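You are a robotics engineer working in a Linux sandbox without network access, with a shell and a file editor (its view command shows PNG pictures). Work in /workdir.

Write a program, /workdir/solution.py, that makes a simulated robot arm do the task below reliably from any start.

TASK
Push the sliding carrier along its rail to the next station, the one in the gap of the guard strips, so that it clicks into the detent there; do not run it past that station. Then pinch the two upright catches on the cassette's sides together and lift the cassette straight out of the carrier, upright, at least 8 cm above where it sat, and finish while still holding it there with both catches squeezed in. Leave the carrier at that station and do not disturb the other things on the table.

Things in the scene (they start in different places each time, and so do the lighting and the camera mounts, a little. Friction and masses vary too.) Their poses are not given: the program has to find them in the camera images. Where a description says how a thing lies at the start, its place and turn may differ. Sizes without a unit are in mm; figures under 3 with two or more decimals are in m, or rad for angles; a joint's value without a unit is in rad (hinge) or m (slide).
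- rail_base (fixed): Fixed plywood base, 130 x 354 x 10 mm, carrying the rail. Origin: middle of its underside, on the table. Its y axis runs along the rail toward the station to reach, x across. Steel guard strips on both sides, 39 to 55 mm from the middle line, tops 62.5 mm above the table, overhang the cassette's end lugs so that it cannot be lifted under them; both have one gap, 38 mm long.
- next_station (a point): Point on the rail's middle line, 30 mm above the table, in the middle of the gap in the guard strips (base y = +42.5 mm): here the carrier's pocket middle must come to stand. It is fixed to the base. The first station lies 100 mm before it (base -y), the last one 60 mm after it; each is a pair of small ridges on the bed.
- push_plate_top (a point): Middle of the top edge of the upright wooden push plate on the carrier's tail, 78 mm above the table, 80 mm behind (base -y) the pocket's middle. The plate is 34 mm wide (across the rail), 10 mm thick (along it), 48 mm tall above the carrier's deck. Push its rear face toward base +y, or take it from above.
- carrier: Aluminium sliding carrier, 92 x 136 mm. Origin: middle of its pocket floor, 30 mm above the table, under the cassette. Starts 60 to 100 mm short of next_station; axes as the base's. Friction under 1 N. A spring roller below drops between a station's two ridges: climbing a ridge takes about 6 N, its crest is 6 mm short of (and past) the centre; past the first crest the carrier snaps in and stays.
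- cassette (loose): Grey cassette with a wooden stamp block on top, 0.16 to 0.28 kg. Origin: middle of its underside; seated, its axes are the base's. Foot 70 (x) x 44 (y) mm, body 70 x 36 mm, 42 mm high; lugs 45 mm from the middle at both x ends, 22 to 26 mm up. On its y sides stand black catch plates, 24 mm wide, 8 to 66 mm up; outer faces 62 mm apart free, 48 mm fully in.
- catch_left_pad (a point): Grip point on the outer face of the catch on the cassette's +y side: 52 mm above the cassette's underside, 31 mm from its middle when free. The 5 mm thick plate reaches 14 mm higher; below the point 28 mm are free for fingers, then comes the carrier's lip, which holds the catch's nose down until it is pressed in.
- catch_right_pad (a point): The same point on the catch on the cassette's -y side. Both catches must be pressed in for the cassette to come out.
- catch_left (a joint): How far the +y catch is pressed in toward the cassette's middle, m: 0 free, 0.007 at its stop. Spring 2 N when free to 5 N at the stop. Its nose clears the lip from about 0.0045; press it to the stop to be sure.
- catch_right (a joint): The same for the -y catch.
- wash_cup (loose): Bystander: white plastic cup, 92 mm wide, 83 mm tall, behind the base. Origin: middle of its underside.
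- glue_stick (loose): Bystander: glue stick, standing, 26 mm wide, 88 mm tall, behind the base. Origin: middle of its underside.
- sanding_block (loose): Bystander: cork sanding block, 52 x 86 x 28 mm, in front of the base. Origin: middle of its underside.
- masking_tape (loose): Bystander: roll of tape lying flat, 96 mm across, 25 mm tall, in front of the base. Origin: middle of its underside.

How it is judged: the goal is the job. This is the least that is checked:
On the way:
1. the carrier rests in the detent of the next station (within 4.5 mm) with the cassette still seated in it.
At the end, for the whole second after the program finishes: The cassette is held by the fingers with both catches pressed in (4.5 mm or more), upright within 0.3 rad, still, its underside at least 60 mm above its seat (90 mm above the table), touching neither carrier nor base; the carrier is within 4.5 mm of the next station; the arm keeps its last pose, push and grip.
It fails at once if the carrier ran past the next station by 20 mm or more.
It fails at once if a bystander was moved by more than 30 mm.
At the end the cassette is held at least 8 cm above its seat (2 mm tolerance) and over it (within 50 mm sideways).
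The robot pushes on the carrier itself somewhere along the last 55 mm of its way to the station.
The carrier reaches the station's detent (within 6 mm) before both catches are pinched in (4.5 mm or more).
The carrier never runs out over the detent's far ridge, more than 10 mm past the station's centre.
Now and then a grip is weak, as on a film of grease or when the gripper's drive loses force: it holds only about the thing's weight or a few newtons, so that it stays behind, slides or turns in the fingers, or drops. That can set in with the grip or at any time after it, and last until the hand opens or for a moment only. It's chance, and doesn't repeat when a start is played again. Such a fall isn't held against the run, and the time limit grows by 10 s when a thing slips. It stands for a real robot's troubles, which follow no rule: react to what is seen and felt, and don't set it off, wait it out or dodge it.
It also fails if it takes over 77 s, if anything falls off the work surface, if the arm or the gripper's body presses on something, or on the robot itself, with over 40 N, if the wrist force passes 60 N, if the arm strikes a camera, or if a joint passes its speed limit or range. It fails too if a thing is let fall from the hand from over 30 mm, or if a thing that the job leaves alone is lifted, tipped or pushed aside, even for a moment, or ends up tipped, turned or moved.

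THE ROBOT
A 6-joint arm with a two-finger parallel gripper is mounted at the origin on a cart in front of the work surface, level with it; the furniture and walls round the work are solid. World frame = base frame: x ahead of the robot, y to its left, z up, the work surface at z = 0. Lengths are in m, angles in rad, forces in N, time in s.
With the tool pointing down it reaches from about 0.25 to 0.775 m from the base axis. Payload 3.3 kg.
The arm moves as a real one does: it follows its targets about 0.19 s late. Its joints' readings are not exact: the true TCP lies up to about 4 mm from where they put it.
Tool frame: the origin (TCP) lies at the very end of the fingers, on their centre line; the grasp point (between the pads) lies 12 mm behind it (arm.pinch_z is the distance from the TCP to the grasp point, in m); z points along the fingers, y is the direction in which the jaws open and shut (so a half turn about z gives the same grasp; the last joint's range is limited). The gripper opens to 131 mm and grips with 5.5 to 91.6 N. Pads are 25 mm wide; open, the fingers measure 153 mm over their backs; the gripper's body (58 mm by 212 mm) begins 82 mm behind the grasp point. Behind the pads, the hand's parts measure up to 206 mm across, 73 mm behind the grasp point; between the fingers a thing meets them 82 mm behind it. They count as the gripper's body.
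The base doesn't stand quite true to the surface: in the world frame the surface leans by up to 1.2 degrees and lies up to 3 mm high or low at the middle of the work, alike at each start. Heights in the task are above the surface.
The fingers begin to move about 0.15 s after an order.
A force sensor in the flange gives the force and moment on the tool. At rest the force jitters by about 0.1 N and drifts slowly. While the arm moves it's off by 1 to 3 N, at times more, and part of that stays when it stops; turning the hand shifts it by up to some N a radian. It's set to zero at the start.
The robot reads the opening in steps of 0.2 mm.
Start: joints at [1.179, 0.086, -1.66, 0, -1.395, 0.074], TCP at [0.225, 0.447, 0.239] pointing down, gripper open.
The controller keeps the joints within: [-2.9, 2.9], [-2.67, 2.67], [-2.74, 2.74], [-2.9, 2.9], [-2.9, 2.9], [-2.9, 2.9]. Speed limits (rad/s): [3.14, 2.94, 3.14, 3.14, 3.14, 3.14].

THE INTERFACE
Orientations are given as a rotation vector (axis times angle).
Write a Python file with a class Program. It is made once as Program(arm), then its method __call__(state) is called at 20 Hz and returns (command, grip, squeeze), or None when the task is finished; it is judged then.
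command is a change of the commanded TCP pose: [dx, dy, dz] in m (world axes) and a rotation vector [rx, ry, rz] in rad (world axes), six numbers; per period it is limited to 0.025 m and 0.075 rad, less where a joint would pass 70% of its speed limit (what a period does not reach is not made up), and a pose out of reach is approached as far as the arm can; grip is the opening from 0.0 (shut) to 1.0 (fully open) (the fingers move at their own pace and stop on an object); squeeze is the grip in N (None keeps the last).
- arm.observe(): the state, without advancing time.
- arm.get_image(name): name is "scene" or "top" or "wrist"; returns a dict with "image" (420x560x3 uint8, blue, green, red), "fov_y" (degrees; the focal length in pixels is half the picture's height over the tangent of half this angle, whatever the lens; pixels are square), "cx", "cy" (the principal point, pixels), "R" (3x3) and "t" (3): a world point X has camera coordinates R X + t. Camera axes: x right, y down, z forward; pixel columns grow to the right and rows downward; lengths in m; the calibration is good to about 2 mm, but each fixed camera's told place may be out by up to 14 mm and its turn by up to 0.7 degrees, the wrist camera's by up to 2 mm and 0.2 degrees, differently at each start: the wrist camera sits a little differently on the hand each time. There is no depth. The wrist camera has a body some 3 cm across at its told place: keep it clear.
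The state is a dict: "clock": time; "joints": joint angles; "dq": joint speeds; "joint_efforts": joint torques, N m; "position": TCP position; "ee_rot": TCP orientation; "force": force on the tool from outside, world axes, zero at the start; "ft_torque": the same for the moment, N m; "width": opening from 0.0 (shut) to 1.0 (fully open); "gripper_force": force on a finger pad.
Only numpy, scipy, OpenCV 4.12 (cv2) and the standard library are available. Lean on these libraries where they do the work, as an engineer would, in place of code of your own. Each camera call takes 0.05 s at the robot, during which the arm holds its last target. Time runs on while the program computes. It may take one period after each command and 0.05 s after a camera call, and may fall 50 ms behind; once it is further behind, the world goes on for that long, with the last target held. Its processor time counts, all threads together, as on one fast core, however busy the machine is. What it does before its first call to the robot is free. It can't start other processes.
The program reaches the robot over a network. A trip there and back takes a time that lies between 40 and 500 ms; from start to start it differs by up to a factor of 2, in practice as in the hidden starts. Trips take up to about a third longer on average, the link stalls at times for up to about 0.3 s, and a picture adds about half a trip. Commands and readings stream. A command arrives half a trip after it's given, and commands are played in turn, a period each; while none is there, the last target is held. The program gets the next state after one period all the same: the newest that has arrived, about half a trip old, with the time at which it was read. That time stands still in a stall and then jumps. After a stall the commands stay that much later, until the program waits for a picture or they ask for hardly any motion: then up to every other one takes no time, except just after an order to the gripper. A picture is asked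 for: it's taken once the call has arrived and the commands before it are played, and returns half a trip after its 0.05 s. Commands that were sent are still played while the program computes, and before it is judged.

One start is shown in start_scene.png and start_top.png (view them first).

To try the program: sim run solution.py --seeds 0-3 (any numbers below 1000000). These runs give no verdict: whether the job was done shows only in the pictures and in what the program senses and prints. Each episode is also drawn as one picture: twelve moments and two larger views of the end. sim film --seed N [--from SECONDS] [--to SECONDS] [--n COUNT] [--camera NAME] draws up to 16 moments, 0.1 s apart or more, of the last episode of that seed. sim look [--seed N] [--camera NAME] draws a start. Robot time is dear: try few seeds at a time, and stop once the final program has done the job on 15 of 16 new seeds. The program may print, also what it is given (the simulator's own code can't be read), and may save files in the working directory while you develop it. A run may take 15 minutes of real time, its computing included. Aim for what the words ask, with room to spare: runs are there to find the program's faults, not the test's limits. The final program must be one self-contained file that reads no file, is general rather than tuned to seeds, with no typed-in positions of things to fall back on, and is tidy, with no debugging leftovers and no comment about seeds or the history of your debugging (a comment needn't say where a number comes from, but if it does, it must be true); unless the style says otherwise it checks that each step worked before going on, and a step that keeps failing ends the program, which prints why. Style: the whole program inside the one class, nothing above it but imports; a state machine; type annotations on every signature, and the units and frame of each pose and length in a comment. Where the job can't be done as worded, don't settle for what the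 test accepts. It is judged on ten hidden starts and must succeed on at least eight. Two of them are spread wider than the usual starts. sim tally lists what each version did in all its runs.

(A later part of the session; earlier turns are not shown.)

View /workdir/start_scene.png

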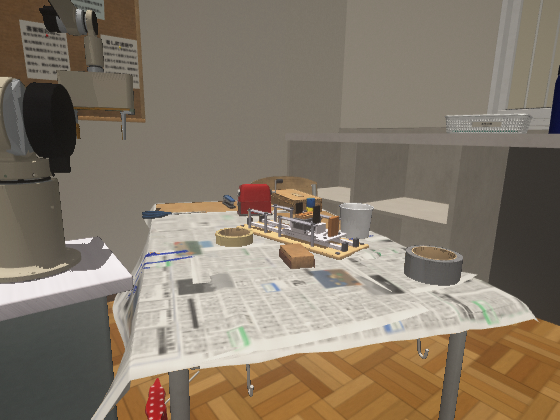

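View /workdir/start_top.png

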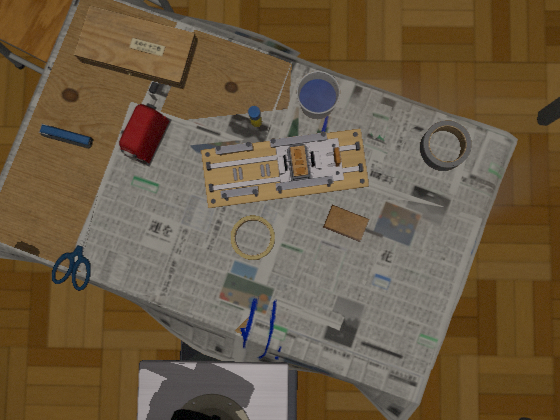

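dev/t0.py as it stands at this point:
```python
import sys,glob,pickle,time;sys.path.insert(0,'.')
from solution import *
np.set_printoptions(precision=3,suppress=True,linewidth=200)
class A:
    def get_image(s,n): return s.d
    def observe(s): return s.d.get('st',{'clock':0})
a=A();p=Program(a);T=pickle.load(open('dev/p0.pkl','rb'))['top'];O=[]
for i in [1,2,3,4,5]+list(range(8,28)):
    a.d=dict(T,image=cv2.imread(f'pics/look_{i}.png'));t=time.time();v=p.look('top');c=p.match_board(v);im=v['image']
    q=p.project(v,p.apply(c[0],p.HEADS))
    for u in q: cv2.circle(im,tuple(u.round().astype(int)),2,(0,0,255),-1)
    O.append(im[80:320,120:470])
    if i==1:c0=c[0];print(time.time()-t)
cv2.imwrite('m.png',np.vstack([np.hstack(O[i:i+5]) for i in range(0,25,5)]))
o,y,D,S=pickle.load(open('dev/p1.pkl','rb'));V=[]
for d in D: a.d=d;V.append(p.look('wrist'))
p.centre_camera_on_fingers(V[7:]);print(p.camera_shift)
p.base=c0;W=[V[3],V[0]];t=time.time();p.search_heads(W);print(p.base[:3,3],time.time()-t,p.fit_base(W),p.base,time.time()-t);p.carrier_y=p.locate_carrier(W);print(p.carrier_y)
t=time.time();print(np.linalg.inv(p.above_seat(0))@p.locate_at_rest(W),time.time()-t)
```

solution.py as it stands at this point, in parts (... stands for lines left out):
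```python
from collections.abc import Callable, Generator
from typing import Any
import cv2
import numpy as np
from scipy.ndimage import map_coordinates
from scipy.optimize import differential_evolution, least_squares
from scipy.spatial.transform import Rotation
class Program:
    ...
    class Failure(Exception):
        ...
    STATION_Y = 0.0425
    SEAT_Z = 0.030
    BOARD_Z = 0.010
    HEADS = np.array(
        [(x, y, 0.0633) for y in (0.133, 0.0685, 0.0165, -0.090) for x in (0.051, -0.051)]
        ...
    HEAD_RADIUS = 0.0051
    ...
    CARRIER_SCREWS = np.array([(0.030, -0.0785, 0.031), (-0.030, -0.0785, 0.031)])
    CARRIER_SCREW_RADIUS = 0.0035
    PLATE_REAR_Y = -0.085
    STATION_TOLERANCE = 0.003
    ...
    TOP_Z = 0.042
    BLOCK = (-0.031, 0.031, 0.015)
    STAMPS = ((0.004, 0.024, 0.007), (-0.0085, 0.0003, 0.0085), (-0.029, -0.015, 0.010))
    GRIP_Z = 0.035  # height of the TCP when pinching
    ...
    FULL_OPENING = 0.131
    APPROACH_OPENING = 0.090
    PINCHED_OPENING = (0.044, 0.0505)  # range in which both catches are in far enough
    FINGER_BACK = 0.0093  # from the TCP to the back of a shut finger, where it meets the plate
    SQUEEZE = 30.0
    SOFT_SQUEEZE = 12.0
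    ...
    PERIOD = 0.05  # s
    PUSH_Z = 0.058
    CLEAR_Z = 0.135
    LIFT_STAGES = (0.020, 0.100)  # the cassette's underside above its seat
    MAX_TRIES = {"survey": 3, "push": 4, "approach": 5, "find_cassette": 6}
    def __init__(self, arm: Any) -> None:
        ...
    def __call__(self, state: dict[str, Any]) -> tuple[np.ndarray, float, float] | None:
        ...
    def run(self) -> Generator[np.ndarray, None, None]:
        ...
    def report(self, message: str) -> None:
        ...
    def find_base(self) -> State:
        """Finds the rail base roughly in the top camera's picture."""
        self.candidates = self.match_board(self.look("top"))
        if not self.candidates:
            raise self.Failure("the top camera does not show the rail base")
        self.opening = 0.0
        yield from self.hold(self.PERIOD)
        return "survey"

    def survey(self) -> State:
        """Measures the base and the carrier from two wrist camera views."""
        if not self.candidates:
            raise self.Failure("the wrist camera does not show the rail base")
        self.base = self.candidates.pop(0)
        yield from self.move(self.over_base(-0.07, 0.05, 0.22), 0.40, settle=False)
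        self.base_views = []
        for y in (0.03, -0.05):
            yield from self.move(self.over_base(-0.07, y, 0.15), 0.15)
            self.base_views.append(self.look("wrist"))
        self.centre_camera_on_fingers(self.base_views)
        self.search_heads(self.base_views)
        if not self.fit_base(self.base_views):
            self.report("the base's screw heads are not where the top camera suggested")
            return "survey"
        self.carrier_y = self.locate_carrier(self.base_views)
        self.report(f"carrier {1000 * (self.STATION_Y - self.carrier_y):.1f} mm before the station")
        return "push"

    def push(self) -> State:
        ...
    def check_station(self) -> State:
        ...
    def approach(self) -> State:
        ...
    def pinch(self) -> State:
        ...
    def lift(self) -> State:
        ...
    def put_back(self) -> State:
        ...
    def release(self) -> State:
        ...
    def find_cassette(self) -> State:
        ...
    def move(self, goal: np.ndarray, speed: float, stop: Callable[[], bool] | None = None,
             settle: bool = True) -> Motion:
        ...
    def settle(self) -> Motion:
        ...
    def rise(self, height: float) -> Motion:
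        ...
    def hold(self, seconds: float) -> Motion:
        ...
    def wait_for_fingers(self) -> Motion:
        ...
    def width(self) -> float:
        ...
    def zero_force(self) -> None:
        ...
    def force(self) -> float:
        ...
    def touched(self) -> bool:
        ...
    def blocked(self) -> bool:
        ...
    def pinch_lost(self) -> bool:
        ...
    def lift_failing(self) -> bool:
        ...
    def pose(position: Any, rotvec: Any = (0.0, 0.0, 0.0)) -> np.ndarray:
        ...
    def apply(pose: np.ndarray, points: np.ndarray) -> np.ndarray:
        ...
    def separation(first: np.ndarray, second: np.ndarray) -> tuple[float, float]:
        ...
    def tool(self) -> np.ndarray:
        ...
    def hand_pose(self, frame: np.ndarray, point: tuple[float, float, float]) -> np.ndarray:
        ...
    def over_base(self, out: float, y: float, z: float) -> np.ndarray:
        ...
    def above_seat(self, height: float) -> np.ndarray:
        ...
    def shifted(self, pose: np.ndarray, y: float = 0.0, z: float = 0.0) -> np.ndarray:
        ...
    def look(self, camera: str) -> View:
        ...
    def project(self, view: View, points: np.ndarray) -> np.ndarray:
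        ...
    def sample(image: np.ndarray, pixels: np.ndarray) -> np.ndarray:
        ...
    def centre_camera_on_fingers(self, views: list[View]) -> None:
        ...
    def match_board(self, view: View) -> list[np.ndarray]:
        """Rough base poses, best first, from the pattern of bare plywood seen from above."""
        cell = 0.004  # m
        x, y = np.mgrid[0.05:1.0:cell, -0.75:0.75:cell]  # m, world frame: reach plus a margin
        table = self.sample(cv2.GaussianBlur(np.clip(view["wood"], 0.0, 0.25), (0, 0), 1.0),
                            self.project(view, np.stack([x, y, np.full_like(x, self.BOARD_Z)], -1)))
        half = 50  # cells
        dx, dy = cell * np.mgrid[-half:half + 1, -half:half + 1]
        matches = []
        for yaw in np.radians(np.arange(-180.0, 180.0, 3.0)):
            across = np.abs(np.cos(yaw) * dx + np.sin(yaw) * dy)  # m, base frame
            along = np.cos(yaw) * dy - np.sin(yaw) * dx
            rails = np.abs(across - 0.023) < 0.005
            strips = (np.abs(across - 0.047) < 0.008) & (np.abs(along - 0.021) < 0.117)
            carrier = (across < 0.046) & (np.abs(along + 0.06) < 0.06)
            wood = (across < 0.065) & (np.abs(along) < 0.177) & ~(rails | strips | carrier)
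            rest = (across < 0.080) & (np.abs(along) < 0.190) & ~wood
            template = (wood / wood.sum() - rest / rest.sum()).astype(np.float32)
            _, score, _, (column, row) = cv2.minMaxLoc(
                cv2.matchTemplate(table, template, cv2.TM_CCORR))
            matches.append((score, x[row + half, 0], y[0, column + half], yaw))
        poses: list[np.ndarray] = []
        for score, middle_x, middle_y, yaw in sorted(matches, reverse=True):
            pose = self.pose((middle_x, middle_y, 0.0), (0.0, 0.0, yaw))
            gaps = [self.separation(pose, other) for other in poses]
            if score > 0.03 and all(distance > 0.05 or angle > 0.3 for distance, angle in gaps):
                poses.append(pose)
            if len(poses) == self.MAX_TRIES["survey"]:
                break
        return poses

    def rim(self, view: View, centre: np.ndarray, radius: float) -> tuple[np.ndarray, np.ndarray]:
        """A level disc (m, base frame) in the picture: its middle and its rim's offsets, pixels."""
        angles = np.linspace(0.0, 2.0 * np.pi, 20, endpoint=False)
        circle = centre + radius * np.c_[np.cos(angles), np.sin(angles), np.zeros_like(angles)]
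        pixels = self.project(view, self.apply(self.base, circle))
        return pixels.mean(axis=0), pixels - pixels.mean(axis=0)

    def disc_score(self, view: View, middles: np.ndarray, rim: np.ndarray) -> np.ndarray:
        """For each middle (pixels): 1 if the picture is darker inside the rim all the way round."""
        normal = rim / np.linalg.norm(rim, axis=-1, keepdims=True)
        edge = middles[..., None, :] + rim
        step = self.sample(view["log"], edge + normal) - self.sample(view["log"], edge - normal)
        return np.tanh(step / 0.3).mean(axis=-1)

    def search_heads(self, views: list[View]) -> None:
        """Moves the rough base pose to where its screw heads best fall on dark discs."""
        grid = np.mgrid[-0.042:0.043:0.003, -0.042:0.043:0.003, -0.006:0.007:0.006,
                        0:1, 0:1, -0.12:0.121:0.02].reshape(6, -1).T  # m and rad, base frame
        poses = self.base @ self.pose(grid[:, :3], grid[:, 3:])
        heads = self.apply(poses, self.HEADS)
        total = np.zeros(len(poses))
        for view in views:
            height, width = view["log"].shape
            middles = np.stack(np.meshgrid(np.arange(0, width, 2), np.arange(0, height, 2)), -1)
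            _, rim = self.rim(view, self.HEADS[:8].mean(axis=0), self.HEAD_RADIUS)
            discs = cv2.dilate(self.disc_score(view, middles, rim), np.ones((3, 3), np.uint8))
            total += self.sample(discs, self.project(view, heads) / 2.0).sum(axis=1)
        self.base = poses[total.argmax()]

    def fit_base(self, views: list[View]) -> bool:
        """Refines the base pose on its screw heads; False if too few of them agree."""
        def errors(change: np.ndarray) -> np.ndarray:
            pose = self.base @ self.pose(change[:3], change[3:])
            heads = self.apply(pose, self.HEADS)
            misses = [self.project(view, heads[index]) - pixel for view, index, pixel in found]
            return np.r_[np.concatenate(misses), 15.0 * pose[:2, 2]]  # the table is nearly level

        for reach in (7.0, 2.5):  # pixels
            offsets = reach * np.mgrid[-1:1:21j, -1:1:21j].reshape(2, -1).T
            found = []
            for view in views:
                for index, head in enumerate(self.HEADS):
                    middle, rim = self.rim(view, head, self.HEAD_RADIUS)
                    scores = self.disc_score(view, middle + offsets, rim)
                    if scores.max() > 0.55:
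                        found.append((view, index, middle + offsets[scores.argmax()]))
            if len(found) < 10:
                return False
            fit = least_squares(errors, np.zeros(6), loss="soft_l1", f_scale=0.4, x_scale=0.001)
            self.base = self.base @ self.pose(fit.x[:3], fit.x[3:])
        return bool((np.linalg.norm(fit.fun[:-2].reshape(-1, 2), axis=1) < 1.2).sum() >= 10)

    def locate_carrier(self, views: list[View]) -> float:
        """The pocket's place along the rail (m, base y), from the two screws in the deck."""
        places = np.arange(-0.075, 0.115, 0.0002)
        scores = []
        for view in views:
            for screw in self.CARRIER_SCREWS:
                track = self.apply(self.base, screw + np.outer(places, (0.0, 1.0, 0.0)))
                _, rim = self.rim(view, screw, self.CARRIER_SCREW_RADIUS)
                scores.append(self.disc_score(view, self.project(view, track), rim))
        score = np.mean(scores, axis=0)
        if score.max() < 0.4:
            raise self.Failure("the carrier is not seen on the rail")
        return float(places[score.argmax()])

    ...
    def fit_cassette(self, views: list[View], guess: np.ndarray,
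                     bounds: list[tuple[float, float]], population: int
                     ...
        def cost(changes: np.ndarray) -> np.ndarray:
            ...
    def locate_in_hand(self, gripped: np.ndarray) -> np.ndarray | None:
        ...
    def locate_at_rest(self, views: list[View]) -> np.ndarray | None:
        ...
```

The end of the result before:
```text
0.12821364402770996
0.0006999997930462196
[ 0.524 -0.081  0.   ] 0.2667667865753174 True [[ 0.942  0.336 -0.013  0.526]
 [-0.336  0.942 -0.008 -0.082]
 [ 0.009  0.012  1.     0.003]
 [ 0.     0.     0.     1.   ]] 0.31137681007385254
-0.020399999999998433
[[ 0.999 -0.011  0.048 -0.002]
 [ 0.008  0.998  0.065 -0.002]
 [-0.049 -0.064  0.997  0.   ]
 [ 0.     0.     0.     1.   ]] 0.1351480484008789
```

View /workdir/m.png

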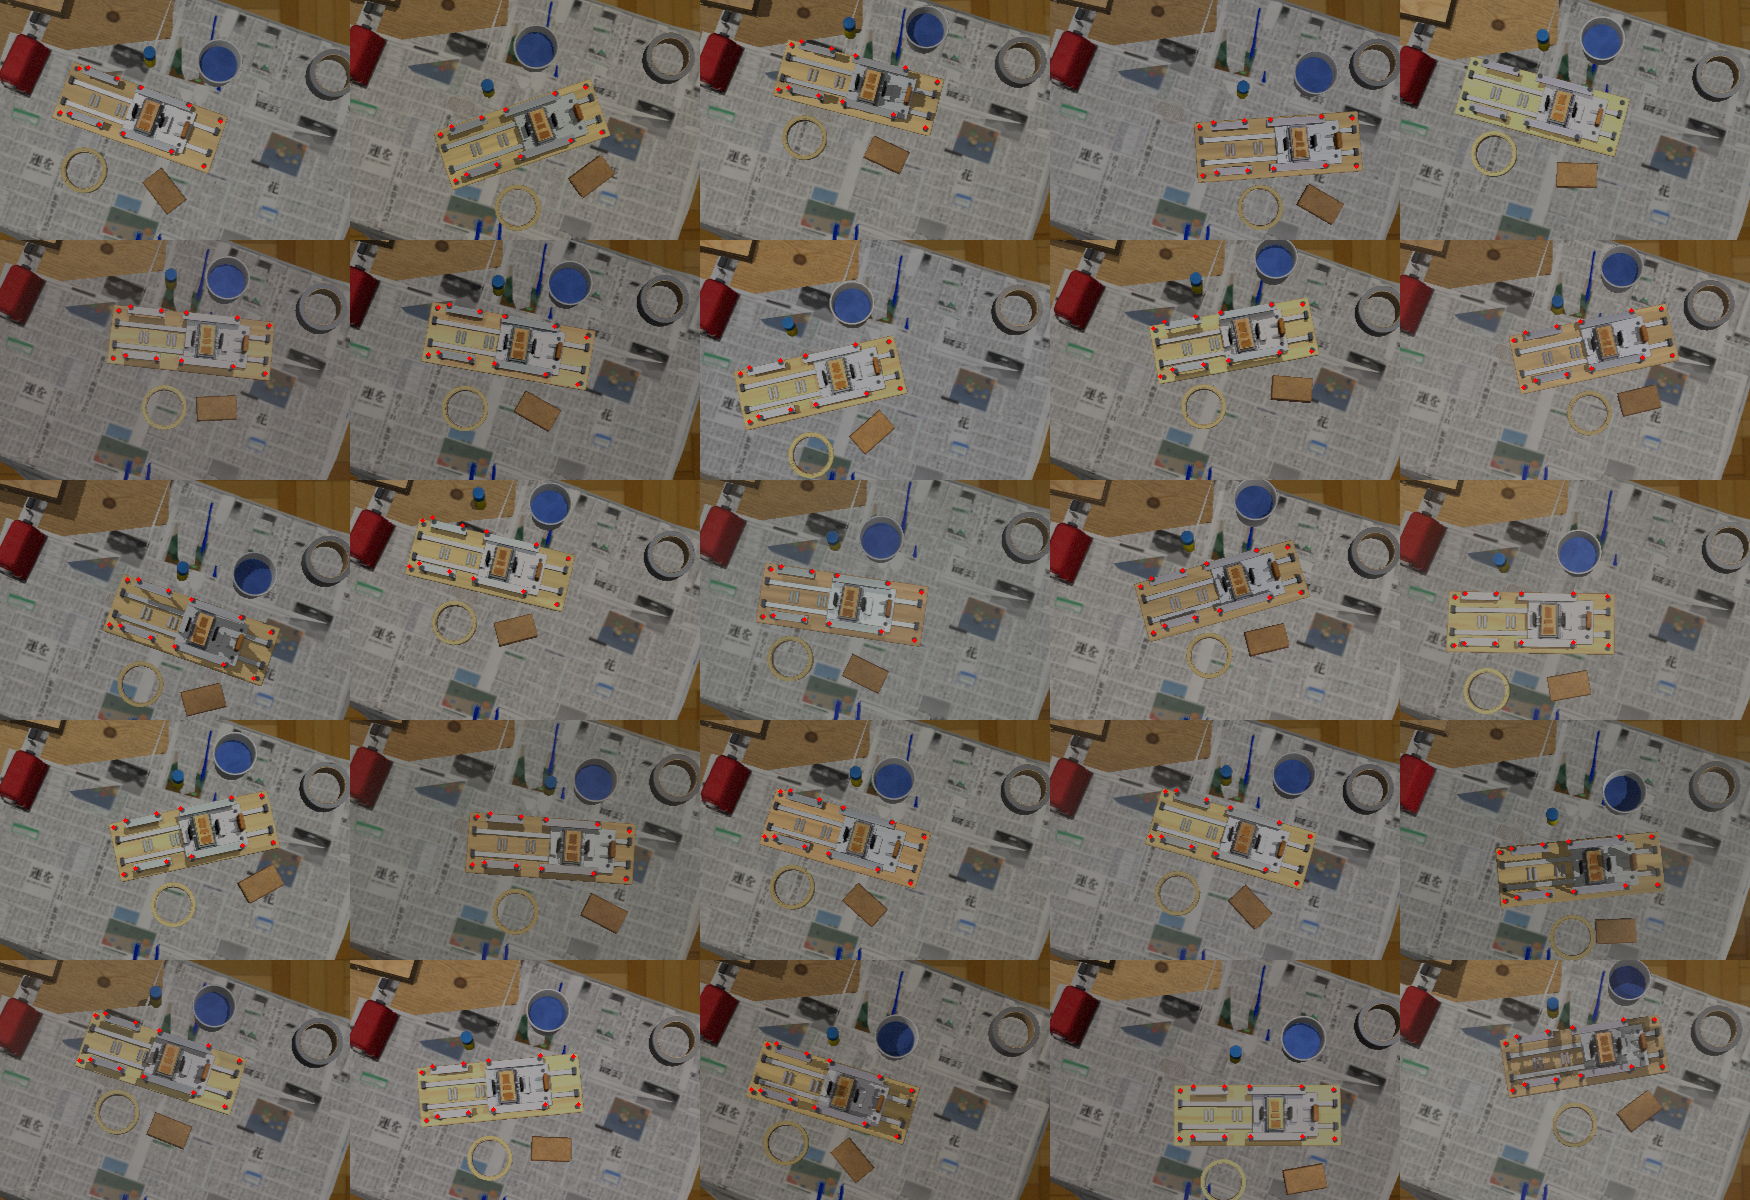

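```bash
cd /workdir; python3 - <<'E'
s=open('solution.py').read()
a=s.index("            _, score, _, (column, row) = cv2.minMaxLoc(");b=s.index("    def rim(")
s=s[:a]+'''            scores = cv2.matchTemplate(table, template, cv2.TM_CCORR)
            peaks = (scores == cv2.dilate(scores, np.ones((15, 15), np.uint8))) & (scores > 0.03)
            matches += [(scores[row, column], x[row + half, 0], y[0, column + half], yaw)
                        for row, column in np.argwhere(peaks)]
        poses: list[np.ndarray] = []
        for _, middle_x, middle_y, yaw in sorted(matches, reverse=True):
            pose = self.pose((middle_x, middle_y, 0.0), (0.0, 0.0, yaw))
            gaps = (self.separation(pose, other) for other in poses)
            if all(distance > 0.03 or angle > 0.2 for distance, angle in gaps):
                poses.append(pose)
            if len(poses) == 30:
                break
        return poses

'''+s[b:]
s=s.replace('"""Rough base poses, best first, from the pattern of bare plywood seen from above."""','"""Base poses at which the picture from above resembles the pattern of bare plywood."""')
a=s.index("    def search_heads(");b=s.index("    def fit_base(")
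s=s[:a]+'''    def search_heads(self, views: list[View], guesses: list[np.ndarray], reach: float
                     ) -> list[np.ndarray]:
        """Base poses, best first: each guess, moved by up to `reach` (m) to where its screw
        heads fall on dark discs."""
        disc_maps = []
        for view in views:
            height, width = view["log"].shape
            stride = 2 if view["on_wrist"] else 1  # pixels
            middles = np.mgrid[0:width:stride, 0:height:stride].T
            _, rim = self.rim(view, guesses[0], self.HEADS[:8].mean(axis=0), self.HEAD_RADIUS)
            discs = cv2.dilate(self.disc_score(view, middles, rim), np.ones((3, 3), np.uint8))
            disc_maps.append((view, stride, cv2.GaussianBlur(discs, (0, 0), 0.6)))
        grid = np.mgrid[-reach:reach:0.003, -reach:reach:0.003, -0.006:0.007:0.006,
                        0:1, 0:1, -0.08:0.081:0.02].reshape(6, -1).T  # m and rad, base frame
        changes = self.pose(grid[:, :3], grid[:, 3:])
        poses, scores = [], []
        for guess in guesses:
            heads = self.apply(guess @ changes, self.HEADS)
            total = sum(self.sample(discs, self.project(view, heads) / stride).mean(axis=1)
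                        for view, stride, discs in disc_maps)
            poses.append(guess @ changes[total.argmax()])
            scores.append(total.max())
        return [poses[index] for index in np.argsort(scores)[::-1]]

'''+s[b:]
s=s.replace("    def rim(self, view: View, centre: np.ndarray, radius: float) -> tuple[np.ndarray, np.ndarray]:","    def rim(self, view: View, base: np.ndarray, centre: np.ndarray, radius: float\n            ) -> tuple[np.ndarray, np.ndarray]:").replace("self.apply(self.base, circle)","self.apply(base, circle)").replace("self.rim(view, head,","self.rim(view, self.base, head,").replace("self.rim(view, screw,","self.rim(view, self.base, screw,")
s=s.replace('''        self.candidates = self.match_board(self.look("top"))
        if not self.candidates:
            raise self.Failure("the top camera does not show the rail base")
''','''        view = self.look("top")
        guesses = self.match_board(view)
        if not guesses:
            raise self.Failure("the top camera does not show the rail base")
        self.candidates = self.search_heads([view], guesses, 0.012)
''').replace("        self.search_heads(self.base_views)\n","        self.base = self.search_heads(self.base_views, [self.base], 0.045)[0]\n")
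open('solution.py','w').write(s)
open('dev/sdbg.py','w').write(s.replace("        return [poses[index] for","        print(np.sort(scores)[::-1][:3],np.argmax(scores))\n        return [poses[index] for"))
t=open('dev/t0.py').read().replace("from solution","from sdbg").replace("c=p.match_board(v)","c=p.search_heads([v],p.match_board(v),.012)").replace("p.search_heads(W)","p.base=p.search_heads(W,[c0],.045)[0]")
open('dev/t0.py','w').write(t)
E
python3 dev/t0.py; cat solution.py dev/log.py > dev/run.py; sim run dev/run.py --seeds 0-1
```

```text
[0.834 0.401 0.34 ] 0
0.7034921646118164
[0.795 0.387 0.345] 0
[0.79  0.407 0.397] 0
[0.853 0.349 0.345] 0
[0.763 0.298 0.294] 4
[0.708 0.278 0.237] 0
[0.801 0.384 0.319] 0
[0.818 0.308 0.286] 0
[0.788 0.321 0.294] 0
[0.758 0.372 0.323] 0
[0.862 0.388 0.364] 0
[0.725 0.384 0.319] 0
[0.785 0.301 0.271] 0
[0.864 0.345 0.328] 0
[0.724 0.272 0.271] 0
[0.802 0.355 0.306] 0
[0.789 0.334 0.283] 0
[0.824 0.369 0.335] 0
[0.806 0.363 0.358] 0
[0.804 0.357 0.351] 0
[0.661 0.352 0.284] 0
[0.789 0.341 0.314] 0
[0.881 0.394 0.382] 0
[0.806 0.311 0.256] 0
[0.765 0.361 0.316] 0
0.0006999997930462196
[1.222] 0
[ 0.524 -0.081  0.   ] 0.18304824829101562 True [[ 0.942  0.336 -0.014  0.526]
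 [-0.336  0.942 -0.008 -0.082]
 [ 0.01   0.012  1.     0.003]
 [ 0.     0.     0.     1.   ]] 0.22990131378173828
-0.020399999999998433
[[ 0.997 -0.006  0.071 -0.003]
 [ 0.005  1.     0.022 -0.   ]
 [-0.071 -0.021  0.997  0.   ]
 [ 0.     0.     0.     1.   ]] 0.1273956298828125
seed 0: ran (76.13 s, 1.93 s of it while the program computed)
  peaks (forces smoothed over 0.04 s; joint_speed as a share of its limit): {'wrist_N': 31.51, 'joint_speed': 0.22}
  printed:
      6.3 s  carrier 62.7 mm before the station
     16.4 s  carrier +0.7 mm from the station
       fit [ 1.2 -0.   0.1] [-0.    0.03 -0.  ] 0.9 cpu 0.03
     22.7 s  grip: slid 2.3 mm, turned 0.03 rad, opening 45.1 mm
       fit [0.4 0.3 0.1] [-0.   -0.01  0.  ] 0.92 cpu 0.21
       fit [ 0.2 -0.2 -1.5] [ 0.    0.03 -0.  ] 0.9 cpu 0.03
     35.5 s  grip: slid 1.9 mm, turned 0.03 rad, opening 45.6 mm
       fit [-0.6 -0.5 -0. ] [-0.02  0.    0.  ] 0.92 cpu 0.15
       fit [ 0.6  0.1 -0.7] [-0.    0.03  0.  ] 0.9 cpu 0.03
     46.6 s  grip: slid 2.2 mm, turned 0.03 rad, opening 45.1 mm
       fit [ 1.  -0.   0.3] [-0.01 -0.02  0.  ] 0.92 cpu 0.19
       fit [ 1.   0.1 -1.3] [-0.  0. -0.] 0.9 cpu 0.03
     57.7 s  grip: slid 1.7 mm, turned 0.00 rad, opening 45.1 mm
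       fit [0.5 0.5 0.3] [ 0.   -0.03  0.  ] 0.91 cpu 0.14
       fit [ 0.2 -0.2 -0.8] [ 0.    0.05 -0.  ] 0.9 cpu 0.04
     70.0 s  grip: slid 2.4 mm, turned 0.05 rad, opening 45.6 mm
       fit [-0.8 -0.2  0.1] [-0.01  0.03  0.01] 0.92 cpu 0.14
     74.6 s  giving up in approach: no success after 5 tries
    dev/logs/525_-82.pkl shift 0.7 tilt [-0.88 -0.46] z 2.5
seed 1: ran (73.33 s, 1.63 s of it while the program computed)
  peaks (forces smoothed over 0.04 s; joint_speed as a share of its limit): {'wrist_N': 29.51, 'joint_speed': 0.37}
  printed:
      5.8 s  carrier 82.3 mm before the station
     16.9 s  carrier +0.7 mm from the station
       fit [ 2.6  0.1 -1.3] [-0.   -0.03 -0.  ] 0.89 cpu 0.03
     22.9 s  grip: slid 1.8 mm, turned 0.03 rad, opening 45.1 mm
       fit [0.7 0.3 0. ] [ 0.   -0.03  0.01] 0.91 cpu 0.15
       fit [ 3.7 -0.1 -0.3] [-0.   -0.05 -0.  ] 0.89 cpu 0.03
     33.9 s  grip: slid 1.5 mm, turned 0.05 rad, opening 45.1 mm
       fit [ 0.4  1.6 -0.1] [ 0.03 -0.02  0.01] 0.91 cpu 0.15
       fit [ 3.7 -0.1  0.4] [ 0.   -0.04  0.  ] 0.89 cpu 0.03
     44.8 s  grip: slid 2.0 mm, turned 0.04 rad, opening 45.1 mm
       fit [-0.2  0.1  0.3] [-0.01 -0.    0.01] 0.91 cpu 0.15
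       fit [ 2.9  0.  -1.4] [ 0.   -0.04  0.  ] 0.89 cpu 0.04
     55.9 s  grip: slid 1.9 mm, turned 0.04 rad, opening 45.1 mm
       fit [-1.4 -1.  -0.8] [-0.03  0.04  0.  ] 0.91 cpu 0.15
       fit [4.9 0.1 0.9] [ 0.   -0.09  0.  ] 0.89 cpu 0.04
     67.1 s  grip: slid 1.5 mm, turned 0.09 rad, opening 45.1 mm
       fit [ 0.7  0.1 -0.4] [-0.01 -0.04  0.01] 0.9 cpu 0.13
     71.8 s  giving up in approach: no success after 5 tries
    dev/logs/463_-176.pkl shift -1.2 tilt [-0.89 -0.33] z 0.1
seed 0 drawn, picture: /workdir/pics/film_4_0.png
seed 1 drawn, picture: /workdir/pics/film_4_1.png
2 run
```

```bash
cd /workdir; cat > dev/show.py <<'E'
import pickle,sys,numpy as np
np.set_printoptions(precision=1,suppress=True,linewidth=200,floatmode='fixed')
D=pickle.load(open(sys.argv[1],'rb'));B=D['base'];a,b,k=map(float,sys.argv[2:5]);f0=None
for n,st,T,o in D['L'][::int(k)]:
    if a<=st['clock']<=b:
        if f0 is None:f0=st['force']
        print('%.2f'%st['clock'],n,(st['position']-B[:3,3])@B[:3,:3]*1000,(T[:3,3]-B[:3,3])@B[:3,:3]*1000,'F',(st['force']-f0)@B[:3,:3],'w %.1f g %.1f'%(st['width']*131,st['gripper_force']))
E
python3 dev/show.py dev/logs/525_-82.pkl 10.5 26 2; python3 -c "
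import cv2,pickle,numpy as np
D=pickle.load(open('dev/logs/525_-82.pkl','rb'))
I=[d[1]['image'] for d in D['ims'][1:7]]
cv2.imwrite('m.png',np.vstack([np.hstack(I[i:i+3]) for i in (0,3)]))"
```

View /workdir/m.png

```text
10.57 push [  -0.0 -116.6   58.0] [   0.2 -103.4   58.2] F [0.0 0.0 0.0] w 0.4 g 0.0
10.67 push [  -0.1 -112.7   57.8] [  0.2 -99.5  58.2] F [ 1.1 -0.6  0.6] w 0.4 g 0.4
10.77 push [  -0.2 -108.8   57.6] [  0.2 -95.5  58.2] F [-1.0 -0.8  0.2] w 0.4 g 0.4
10.87 push [  -0.3 -104.8   57.4] [  0.2 -91.5  58.2] F [-0.8 -1.0  0.1] w 0.4 g 0.5
10.97 push [  -0.3 -100.8   57.3] [  0.2 -87.5  58.2] F [ 0.7  0.1 -0.9] w 0.4 g 0.4
11.07 push [ -0.4 -96.8  57.2] [  0.2 -83.5  58.2] F [-0.1 -0.4 -1.0] w 0.4 g 0.4
11.17 push [ -0.3 -92.8  57.6] [  0.2 -79.6  58.2] F [-1.4 -0.8 -1.3] w 0.4 g 0.6
11.27 push [ -0.1 -88.8  58.0] [  0.2 -75.7  58.2] F [-1.0 -0.9 -0.4] w 0.4 g 0.4
11.37 push [ -0.1 -84.8  58.2] [  0.2 -73.2  58.2] F [-1.0 -0.8 -0.3] w 0.4 g 0.4
11.47 push [ -0.1 -81.0  58.3] [  0.2 -72.6  58.2] F [-0.3 -0.7 -1.5] w 0.4 g 0.3
11.56 push [ -0.3 -77.6  58.2] [  0.2 -72.4  58.2] F [-0.5 -0.1 -0.1] w 0.4 g 0.4
11.67 push [ -0.4 -74.5  58.2] [  0.2 -71.5  58.2] F [-0.1 -0.4 -0.1] w 0.4 g 0.4
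11.77 push [ -0.4 -73.1  58.2] [  0.2 -70.0  58.2] F [ 0.1 -0.5 -0.4] w 0.4 g 0.4
11.87 push [ -0.5 -72.5  58.2] [  0.2 -68.5  58.2] F [ 0.1 -0.6 -0.6] w 0.4 g 0.3
11.96 push [ -0.5 -71.8  58.2] [  0.2 -67.1  58.2] F [ 1.1 -0.1 -0.8] w 0.4 g 0.5
12.07 push [ -0.6 -70.5  58.2] [  0.2 -65.6  58.2] F [ 0.5 -0.5 -0.8] w 0.4 g 0.3
12.17 push [ -0.6 -69.1  58.2] [  0.2 -64.1  58.2] F [-0.1 -0.2 -1.0] w 0.4 g 0.3
12.26 push [ -0.7 -67.7  58.2] [  0.2 -62.6  58.2] F [-0.9  0.5 -0.6] w 0.4 g 0.3
12.36 push [ -0.2 -66.2  58.6] [  0.2 -61.1  58.2] F [-0.7  0.4 -0.5] w 0.4 g 0.4
12.47 push [  0.3 -64.5  58.9] [  0.2 -59.6  58.2] F [-0.6  0.3 -0.4] w 0.4 g 0.4
12.57 push [  0.6 -63.8  59.1] [  0.2 -58.2  58.2] F [-0.6 -4.9 -1.1] w 0.4 g 3.0
12.67 push [  0.6 -63.0  59.2] [  0.2 -56.7  58.2] F [-1.1 -5.5 -0.7] w 0.4 g 2.9
12.77 push [  0.8 -61.4  59.4] [  0.2 -55.2  58.2] F [-0.4 -3.0 -0.1] w 0.4 g 2.1
12.86 push [  0.9 -59.8  59.5] [  0.2 -53.8  58.2] F [-0.1 -2.8 -0.4] w 0.4 g 1.5
12.97 push [  1.0 -57.8  59.7] [  0.2 -52.8  58.2] F [ 0.5 -1.6  0.4] w 0.4 g 0.7
13.07 push [  1.1 -55.7  59.8] [  0.2 -52.6  58.2] F [0.6 1.0 0.1] w 0.4 g 0.0
13.17 push [  1.1 -53.9  59.7] [  0.2 -52.6  58.2] F [-0.5  0.6  0.1] w 0.4 g 0.0
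13.26 push [  0.9 -53.0  59.3] [  0.2 -52.6  58.2] F [-0.3  0.2 -0.6] w 0.4 g 0.0
13.37 push [  0.7 -52.6  58.9] [  0.2 -52.6  58.2] F [-0.7 -0.1 -0.2] w 0.4 g 0.0
13.47 push [  0.7 -52.4  58.7] [  0.2 -52.6  58.2] F [-1.2  0.1 -0.2] w 0.4 g 0.0
13.56 push [  0.6 -52.3  58.7] [  0.2 -53.2  58.2] F [-1.1  0.0 -0.1] w 0.4 g 0.0
13.66 push [  0.6 -52.3  58.7] [  0.2 -55.7  58.2] F [-0.8  0.0 -0.1] w 0.4 g 0.0
13.77 push [  0.6 -52.4  58.7] [  0.2 -59.0  58.2] F [-1.0  0.2 -0.1] w 0.4 g 0.0
13.87 push [  0.6 -52.3  58.7] [  0.2 -60.5  58.2] F [-1.0  0.1 -0.1] w 0.4 g 0.0
13.97 push [  0.6 -52.8  58.7] [  0.2 -60.6  58.6] F [-1.7  0.6  0.4] w 0.4 g 0.0
14.07 push [  0.9 -55.2  58.7] [  0.2 -60.6  63.7] F [-0.7  1.5  0.1] w 0.4 g 0.0
14.17 push [  1.1 -57.8  58.7] [  0.3 -60.6  75.7] F [-0.5  1.2  0.3] w 0.4 g 0.0
14.27 push [  0.7 -59.2  58.7] [  0.3 -60.6  89.7] F [-0.3  0.3 -0.4] w 0.4 g 0.0
14.37 push [ -1.9 -60.2  60.3] [  0.3 -60.6 103.7] F [-0.6  0.8 -1.7] w 0.4 g 0.0
14.47 push [ -2.2 -60.5  69.2] [  0.3 -60.7 117.7] F [ 0.1  0.9 -0.8] w 0.4 g 0.0
14.57 push [ -0.4 -60.3  83.5] [  0.4 -60.7 129.7] F [ 0.3 -0.0 -0.4] w 0.4 g 0.0
14.67 push [  0.6 -60.2  98.3] [  0.4 -60.7 134.8] F [-0.3  1.2 -0.1] w 0.4 g 0.0
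14.77 check_station [  0.8 -60.1 112.2] [  0.0 -60.3 135.2] F [-0.3  1.8  1.1] w 0.4 g 0.0
14.86 check_station [  1.1 -60.1 123.4] [ -4.6 -54.7 135.2] F [-0.9 -0.1 -0.6] w 0.4 g 0.0
14.97 check_station [  1.2 -60.0 131.6] [-15.5 -41.7 135.3] F [-0.7  0.8  0.7] w 0.4 g 0.0
15.07 check_station [  0.4 -60.1 134.3] [-28.3 -26.6 135.3] F [-0.7  0.4 -0.4] w 3.1 g 0.0
15.17 check_station [ -1.2 -56.8 136.5] [-41.0 -11.5 135.3] F [-0.1 -0.5  0.2] w 22.0 g 0.0
15.27 check_station [-10.7 -46.6 136.4] [-53.7   3.7 135.4] F [ 0.4 -0.0 -0.7] w 44.9 g 0.0
15.37 check_station [-24.4 -32.7 136.0] [-64.6  16.7 135.4] F [ 0.7 -0.4 -1.0] w 68.2 g 0.0
15.47 check_station [-37.0 -17.7 136.3] [-69.3  22.2 135.4] F [-0.5  0.4 -0.7] w 86.5 g 0.0
15.56 check_station [-48.2  -4.0 136.5] [-69.6  22.6 135.4] F [ 0.9 -0.5 -0.3] w 89.4 g 0.0
15.66 check_station [-59.4   9.1 136.7] [-69.6  22.6 135.4] F [ 1.3  1.3 -1.3] w 90.0 g 0.0
15.77 check_station [-66.3  18.0 136.7] [-69.6  22.6 135.4] F [-0.6  1.3 -0.7] w 90.0 g 0.0
15.87 check_station [-68.4  21.2 136.5] [-69.6  22.6 135.4] F [-0.8  1.3 -0.4] w 90.0 g 0.0
15.97 check_station [-69.1  22.1 136.0] [-69.6  22.6 135.4] F [-0.5  1.4 -0.5] w 90.0 g 0.0
16.07 check_station [-69.4  22.3 135.7] [-69.6  22.6 135.4] F [-0.2  0.9 -0.4] w 90.0 g 0.0
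16.16 check_station [-69.5  22.4 135.6] [-69.6  22.6 135.4] F [-0.5  1.1 -0.5] w 90.0 g 0.0
16.49 approach [-69.6  22.8 135.9] [-67.7  23.2 135.0] F [-0.5  0.8 -0.2] w 90.0 g 0.0
16.59 approach [-69.6  22.8 135.8] [-58.8  25.8 133.0] F [-0.5  0.7 -0.3] w 90.0 g 0.0
16.69 approach [-69.5  22.8 135.8] [-45.3  29.8 130.0] F [-0.8  1.0 -0.3] w 90.0 g 0.0
16.78 approach [-69.2  22.9 135.7] [-31.3  33.9 126.9] F [-1.5  0.4 -0.6] w 90.0 g 0.0
16.89 approach [-62.6  25.2 134.8] [-17.4  38.1 123.9] F [0.3 0.2 0.2] w 90.0 g 0.0
16.99 approach [-50.5  29.2 132.6] [ -5.4  41.6 121.2] F [0.3 0.3 0.2] w 90.0 g 0.0
17.09 approach [-37.6  33.5 129.1] [ -0.4  43.1 120.1] F [-0.0  0.5  0.7] w 90.0 g 0.0
17.19 approach [-24.6  37.9 125.8] [  0.0  43.2 120.0] F [ 0.1  0.8 -0.7] w 90.0 g 0.0
17.29 approach [-12.8  41.9 122.8] [  0.0  43.2 120.0] F [-0.2  0.9 -0.7] w 90.0 g 0.0
17.39 approach [ -5.4  44.1 120.8] [  0.0  43.2 120.0] F [ 0.8  0.6 -0.8] w 90.0 g 0.0
17.48 approach [ -2.5  44.4 120.2] [  0.0  43.2 120.0] F [-0.2  0.0 -1.4] w 90.0 g 0.0
17.59 approach [ -1.0  44.1 120.6] [  0.0  43.2 120.0] F [-1.1  0.5 -1.6] w 90.0 g 0.0
17.69 approach [ -0.3  43.8 120.9] [  0.0  43.2 120.0] F [-1.3  0.4 -1.3] w 90.0 g 0.0
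17.78 approach [  0.0  43.7 120.9] [  0.0  43.2 120.0] F [-1.3  0.7 -0.8] w 90.0 g 0.0
17.89 approach [  0.2  43.5 120.7] [  0.0  43.2 120.0] F [-1.3  1.3 -1.0] w 90.0 g 0.0
17.99 approach [  0.2  43.5 120.5] [  0.0  43.2 119.9] F [-1.0  1.1 -0.6] w 90.0 g 0.0
18.09 approach [  0.3  43.5 120.5] [  0.0  43.2 118.0] F [-0.9  0.9 -0.4] w 90.0 g 0.0
18.19 approach [  0.3  43.5 120.4] [  0.0  43.2 113.7] F [-0.8  0.9 -0.5] w 90.0 g 0.0
18.29 approach [  0.3  43.5 120.3] [  0.0  43.2 108.7] F [-0.3  1.0 -0.5] w 90.0 g 0.0
18.39 approach [  0.1  43.4 119.5] [  0.0  43.2 103.7] F [-0.7  0.4  0.2] w 90.0 g 0.0
18.49 approach [  2.0  44.0 117.5] [ 0.0 43.2 98.7] F [0.2 1.1 0.7] w 90.0 g 0.0
18.59 approach [  2.0  44.0 113.0] [ 0.0 43.2 93.7] F [-0.8  1.0  0.6] w 90.0 g 0.0
18.69 approach [  0.9  43.6 107.1] [ 0.0 43.2 88.7] F [-0.7  0.9 -0.3] w 90.0 g 0.0
18.78 approach [  0.4  43.3 102.0] [ 0.0 43.2 83.7] F [-0.2  1.4  0.6] w 90.0 g 0.0
18.89 approach [ 0.3 43.2 96.5] [ 0.0 43.2 78.7] F [1.0 0.7 0.2] w 90.0 g 0.0
18.98 approach [ 0.3 43.2 91.9] [ 0.0 43.2 73.7] F [-0.1  0.4 -0.6] w 90.0 g 0.0
19.09 approach [ 0.3 43.1 86.5] [ 0.0 43.2 68.9] F [ 0.0  0.3 -0.5] w 90.0 g 0.0
19.19 approach [ 0.2 43.0 81.5] [ 0.0 43.2 65.7] F [-1.7  0.9  0.1] w 90.0 g 0.0
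19.29 approach [ 0.2 43.0 76.5] [ 0.0 43.2 65.0] F [-0.9  0.5 -0.7] w 90.0 g 0.0
19.39 approach [ 0.2 42.9 71.7] [ 0.0 43.2 65.0] F [-0.4  0.6 -0.8] w 90.0 g 0.0
19.49 approach [ 0.0 42.8 68.0] [ 0.0 43.2 65.0] F [ 0.3  1.0 -0.3] w 90.0 g 0.0
19.59 approach [ 0.0 42.8 66.2] [ 0.0 43.2 65.0] F [ 0.1  1.9 -0.1] w 90.0 g 0.0
19.69 approach [ 0.2 42.8 65.9] [ 0.0 43.2 65.0] F [0.1 1.5 0.6] w 90.0 g 0.0
19.79 approach [ 0.4 42.9 65.8] [ 0.0 43.2 65.0] F [-0.2  1.5  0.7] w 90.0 g 0.0
19.89 pinch [ 0.4 42.9 65.7] [ 0.0 43.2 65.0] F [-0.2  1.4  0.6] w 90.0 g 0.0
19.99 pinch [ 0.3 42.9 65.6] [ 0.0 43.2 65.0] F [0.1 1.6 0.8] w 90.0 g 0.0
20.09 pinch [ 0.3 42.8 65.5] [ 0.0 43.2 65.0] F [-0.1  1.7  0.7] w 90.0 g 0.0
20.19 pinch [ 0.3 42.8 65.5] [ 0.0 43.2 65.0] F [0.0 1.7 0.8] w 78.9 g 0.0
20.29 pinch [ 0.3 42.8 65.5] [ 0.0 43.2 65.0] F [-0.0  0.7  3.8] w 57.1 g 3.1
20.39 pinch [ 0.4 42.9 65.8] [ 0.0 43.2 65.0] F [-5.4 -0.2 31.0] w 45.8 g 30.4
20.49 pinch [ 0.4 42.9 65.7] [ 0.0 43.2 65.0] F [-5.2  0.5 31.0] w 45.8 g 30.3
20.59 pinch [ 0.4 42.9 65.7] [ 0.0 43.2 65.0] F [-4.7  1.0 31.2] w 45.8 g 30.2
20.69 pinch [ 0.4 42.9 65.7] [ 0.0 43.2 65.0] F [-4.7  1.0 31.3] w 45.8 g 30.2
20.79 pinch [ 0.4 42.9 65.7] [ 0.0 43.2 65.0] F [-5.0  1.0 31.1] w 45.8 g 30.2
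20.89 lift [ 0.4 42.9 65.7] [ 0.0 43.2 65.1] F [-4.9  0.9 31.2] w 45.8 g 30.2
20.99 lift [ 0.4 42.9 65.8] [ 0.0 43.2 66.1] F [-5.0  1.1 31.1] w 45.8 g 30.2
21.09 lift [ 0.4 42.9 65.7] [ 0.0 43.2 68.6] F [-4.9  1.0 31.2] w 45.8 g 30.2
21.19 lift [ 0.4 42.9 65.7] [ 0.0 43.2 71.4] F [-4.9  1.0 31.3] w 45.8 g 30.2
21.29 lift [ 0.4 42.9 65.7] [ 0.0 43.2 74.3] F [-5.0  1.2 31.1] w 45.8 g 30.2
21.39 lift [ 0.3 42.9 66.0] [ 0.0 43.2 77.1] F [-1.2  1.2 15.4] w 45.4 g 30.1
21.49 lift [-0.6 42.6 66.3] [ 0.0 43.1 75.6] F [-0.3  1.2 -2.9] w 45.1 g 29.9
21.58 lift [-1.8 42.2 67.9] [ 0.0 42.9 70.2] F [ 2.3  1.4 -4.0] w 45.1 g 30.0
21.69 lift [-1.5 42.3 72.3] [ 0.1 42.8 66.5] F [-0.9  0.9 -2.1] w 45.1 g 30.0
21.79 lift [-0.9 42.6 73.9] [ 0.1 42.8 66.2] F [ 0.1  2.0 -2.3] w 45.1 g 30.0
21.89 lift [-0.4 42.9 73.9] [ 0.1 42.8 66.2] F [-0.4  0.5 -2.4] w 45.1 g 30.0
21.99 lift [ 0.6 43.5 72.6] [ 0.1 42.8 66.2] F [-5.6  1.3 -0.9] w 45.1 g 30.0
22.09 lift [ 0.5 43.5 69.8] [ 0.1 42.8 66.2] F [-4.2  0.9 -1.6] w 45.1 g 30.0
22.18 lift [ 0.5 43.5 68.2] [ 0.1 42.8 66.2] F [-3.0  1.0 -2.6] w 45.1 g 30.0
22.29 lift [ 0.4 43.5 67.5] [ 0.1 42.8 66.2] F [-3.1  1.2 -2.2] w 45.1 g 30.0
22.39 lift [ 0.4 43.5 67.2] [ 0.1 42.8 66.2] F [-2.8  1.5 -2.2] w 45.1 g 30.0
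22.72 release [ 0.3 43.4 66.7] [ 0.1 42.8 66.2] F [-1.6  1.2 -2.3] w 45.1 g 30.0
22.82 release [ 0.3 43.4 66.7] [ 0.1 42.8 66.2] F [-1.3  1.6 -2.5] w 45.1 g 30.0
22.91 release [ 0.3 43.4 66.6] [ 0.1 42.8 66.2] F [-1.6  1.5 -2.3] w 45.1 g 30.0
23.02 release [ 0.4 43.4 66.6] [ 0.1 42.8 66.2] F [-0.8  1.2 -1.9] w 57.8 g 2.6
23.11 release [ 0.6 43.5 66.7] [ 0.1 42.8 66.2] F [0.1 0.8 0.2] w 78.0 g 0.0
23.22 release [ 0.6 43.5 66.7] [ 0.1 42.8 66.6] F [-0.3  0.9 -0.2] w 88.7 g 0.0
23.31 release [ 0.6 43.5 66.7] [ 0.1 42.8 71.8] F [-0.3  1.0 -0.2] w 89.8 g 0.0
23.42 release [ 0.6 43.5 66.7] [ 0.1 42.8 84.2] F [-0.4  0.8 -0.2] w 90.0 g 0.0
23.52 release [ 0.6 43.5 66.7] [ 0.1 42.8 98.6] F [-0.4  0.9 -0.1] w 90.0 g 0.0
23.62 release [-1.1 42.9 67.4] [  0.1  42.8 113.1] F [-0.1  0.4 -2.4] w 90.0 g 0.0
23.72 release [-3.3 42.3 75.6] [  0.1  42.8 127.5] F [-1.2  0.4 -1.0] w 90.0 g 0.0
23.81 release [-1.4 43.0 89.5] [  0.1  42.8 142.0] F [ 1.1  1.9 -1.1] w 90.0 g 0.0
23.92 release [  0.2  43.6 106.9] [  0.1  42.8 154.4] F [ 0.8  0.3 -1.2] w 90.0 g 0.0
24.01 release [  0.7  43.9 119.6] [  0.1  42.8 159.6] F [-0.4  0.9 -0.3] w 90.0 g 0.0
24.06 find_cassette [  0.6  43.9 125.5] [ -0.3  43.1 160.0] F [-0.8  0.8 -2.2] w 90.0 g 0.0
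24.06 find_cassette [  0.6  43.9 125.5] [ -5.8  46.7 160.0] F [-0.8  0.8 -2.2] w 90.0 g 0.0
24.32 find_cassette [  0.8  44.1 153.8] [-18.7  55.2 160.0] F [-0.6  0.2  1.2] w 90.0 g 0.0
24.42 find_cassette [  0.6  43.7 157.0] [-33.7  65.1 160.0] F [-0.1  0.4  0.5] w 90.0 g 0.0
24.52 find_cassette [ -0.2  43.1 157.9] [-48.3  74.8 160.0] F [-0.9  0.5 -0.4] w 90.0 g 0.0
24.62 find_cassette [ -0.4  43.0 159.0] [-57.9  81.1 160.0] F [-0.5  1.7 -0.8] w 90.0 g 0.0
24.72 find_cassette [ -0.9  44.1 161.5] [-60.0  82.5 160.0] F [-0.2 -0.9 -0.2] w 90.0 g 0.0
24.82 find_cassette [ -9.8  49.2 162.0] [-60.0  82.5 160.0] F [ 0.6 -0.5 -1.3] w 90.0 g 0.0
24.92 find_cassette [-24.8  57.7 161.2] [-60.0  82.5 160.0] F [ 0.3  0.5 -1.0] w 90.0 g 0.0
25.02 find_cassette [-38.8  67.8 161.1] [-60.0  82.5 160.0] F [-0.1 -0.5 -0.8] w 90.0 g 0.0
25.12 find_cassette [-50.4  76.0 161.3] [-60.0  82.5 160.0] F [-0.8  1.0 -0.9] w 90.0 g 0.0
25.22 find_cassette [-56.6  80.6 161.4] [-60.0  82.5 160.0] F [-0.4  0.6  0.4] w 90.0 g 0.0
25.32 find_cassette [-58.7  82.3 161.0] [-60.0  82.5 160.0] F [-0.6  0.9 -0.0] w 90.0 g 0.0
25.42 find_cassette [-59.3  82.4 160.5] [-60.0  82.5 160.0] F [ 0.4  1.1 -0.1] w 90.0 g 0.0
25.52 find_cassette [-59.6  82.4 160.1] [-60.0  82.5 160.0] F [ 0.2  0.7 -0.0] w 90.0 g 0.0
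25.62 find_cassette [-59.7  82.4 160.2] [-60.0  82.5 160.0] F [0.3 0.6 0.1] w 90.0 g 0.0
25.72 find_cassette [-59.8  82.5 160.4] [-60.0  82.5 160.0] F [-0.3  0.7  0.4] w 90.0 g 0.0
25.82 find_cassette [-59.8  82.6 160.4] [-60.0  82.0 160.0] F [-0.2  0.5  0.6] w 90.0 g 0.0
```

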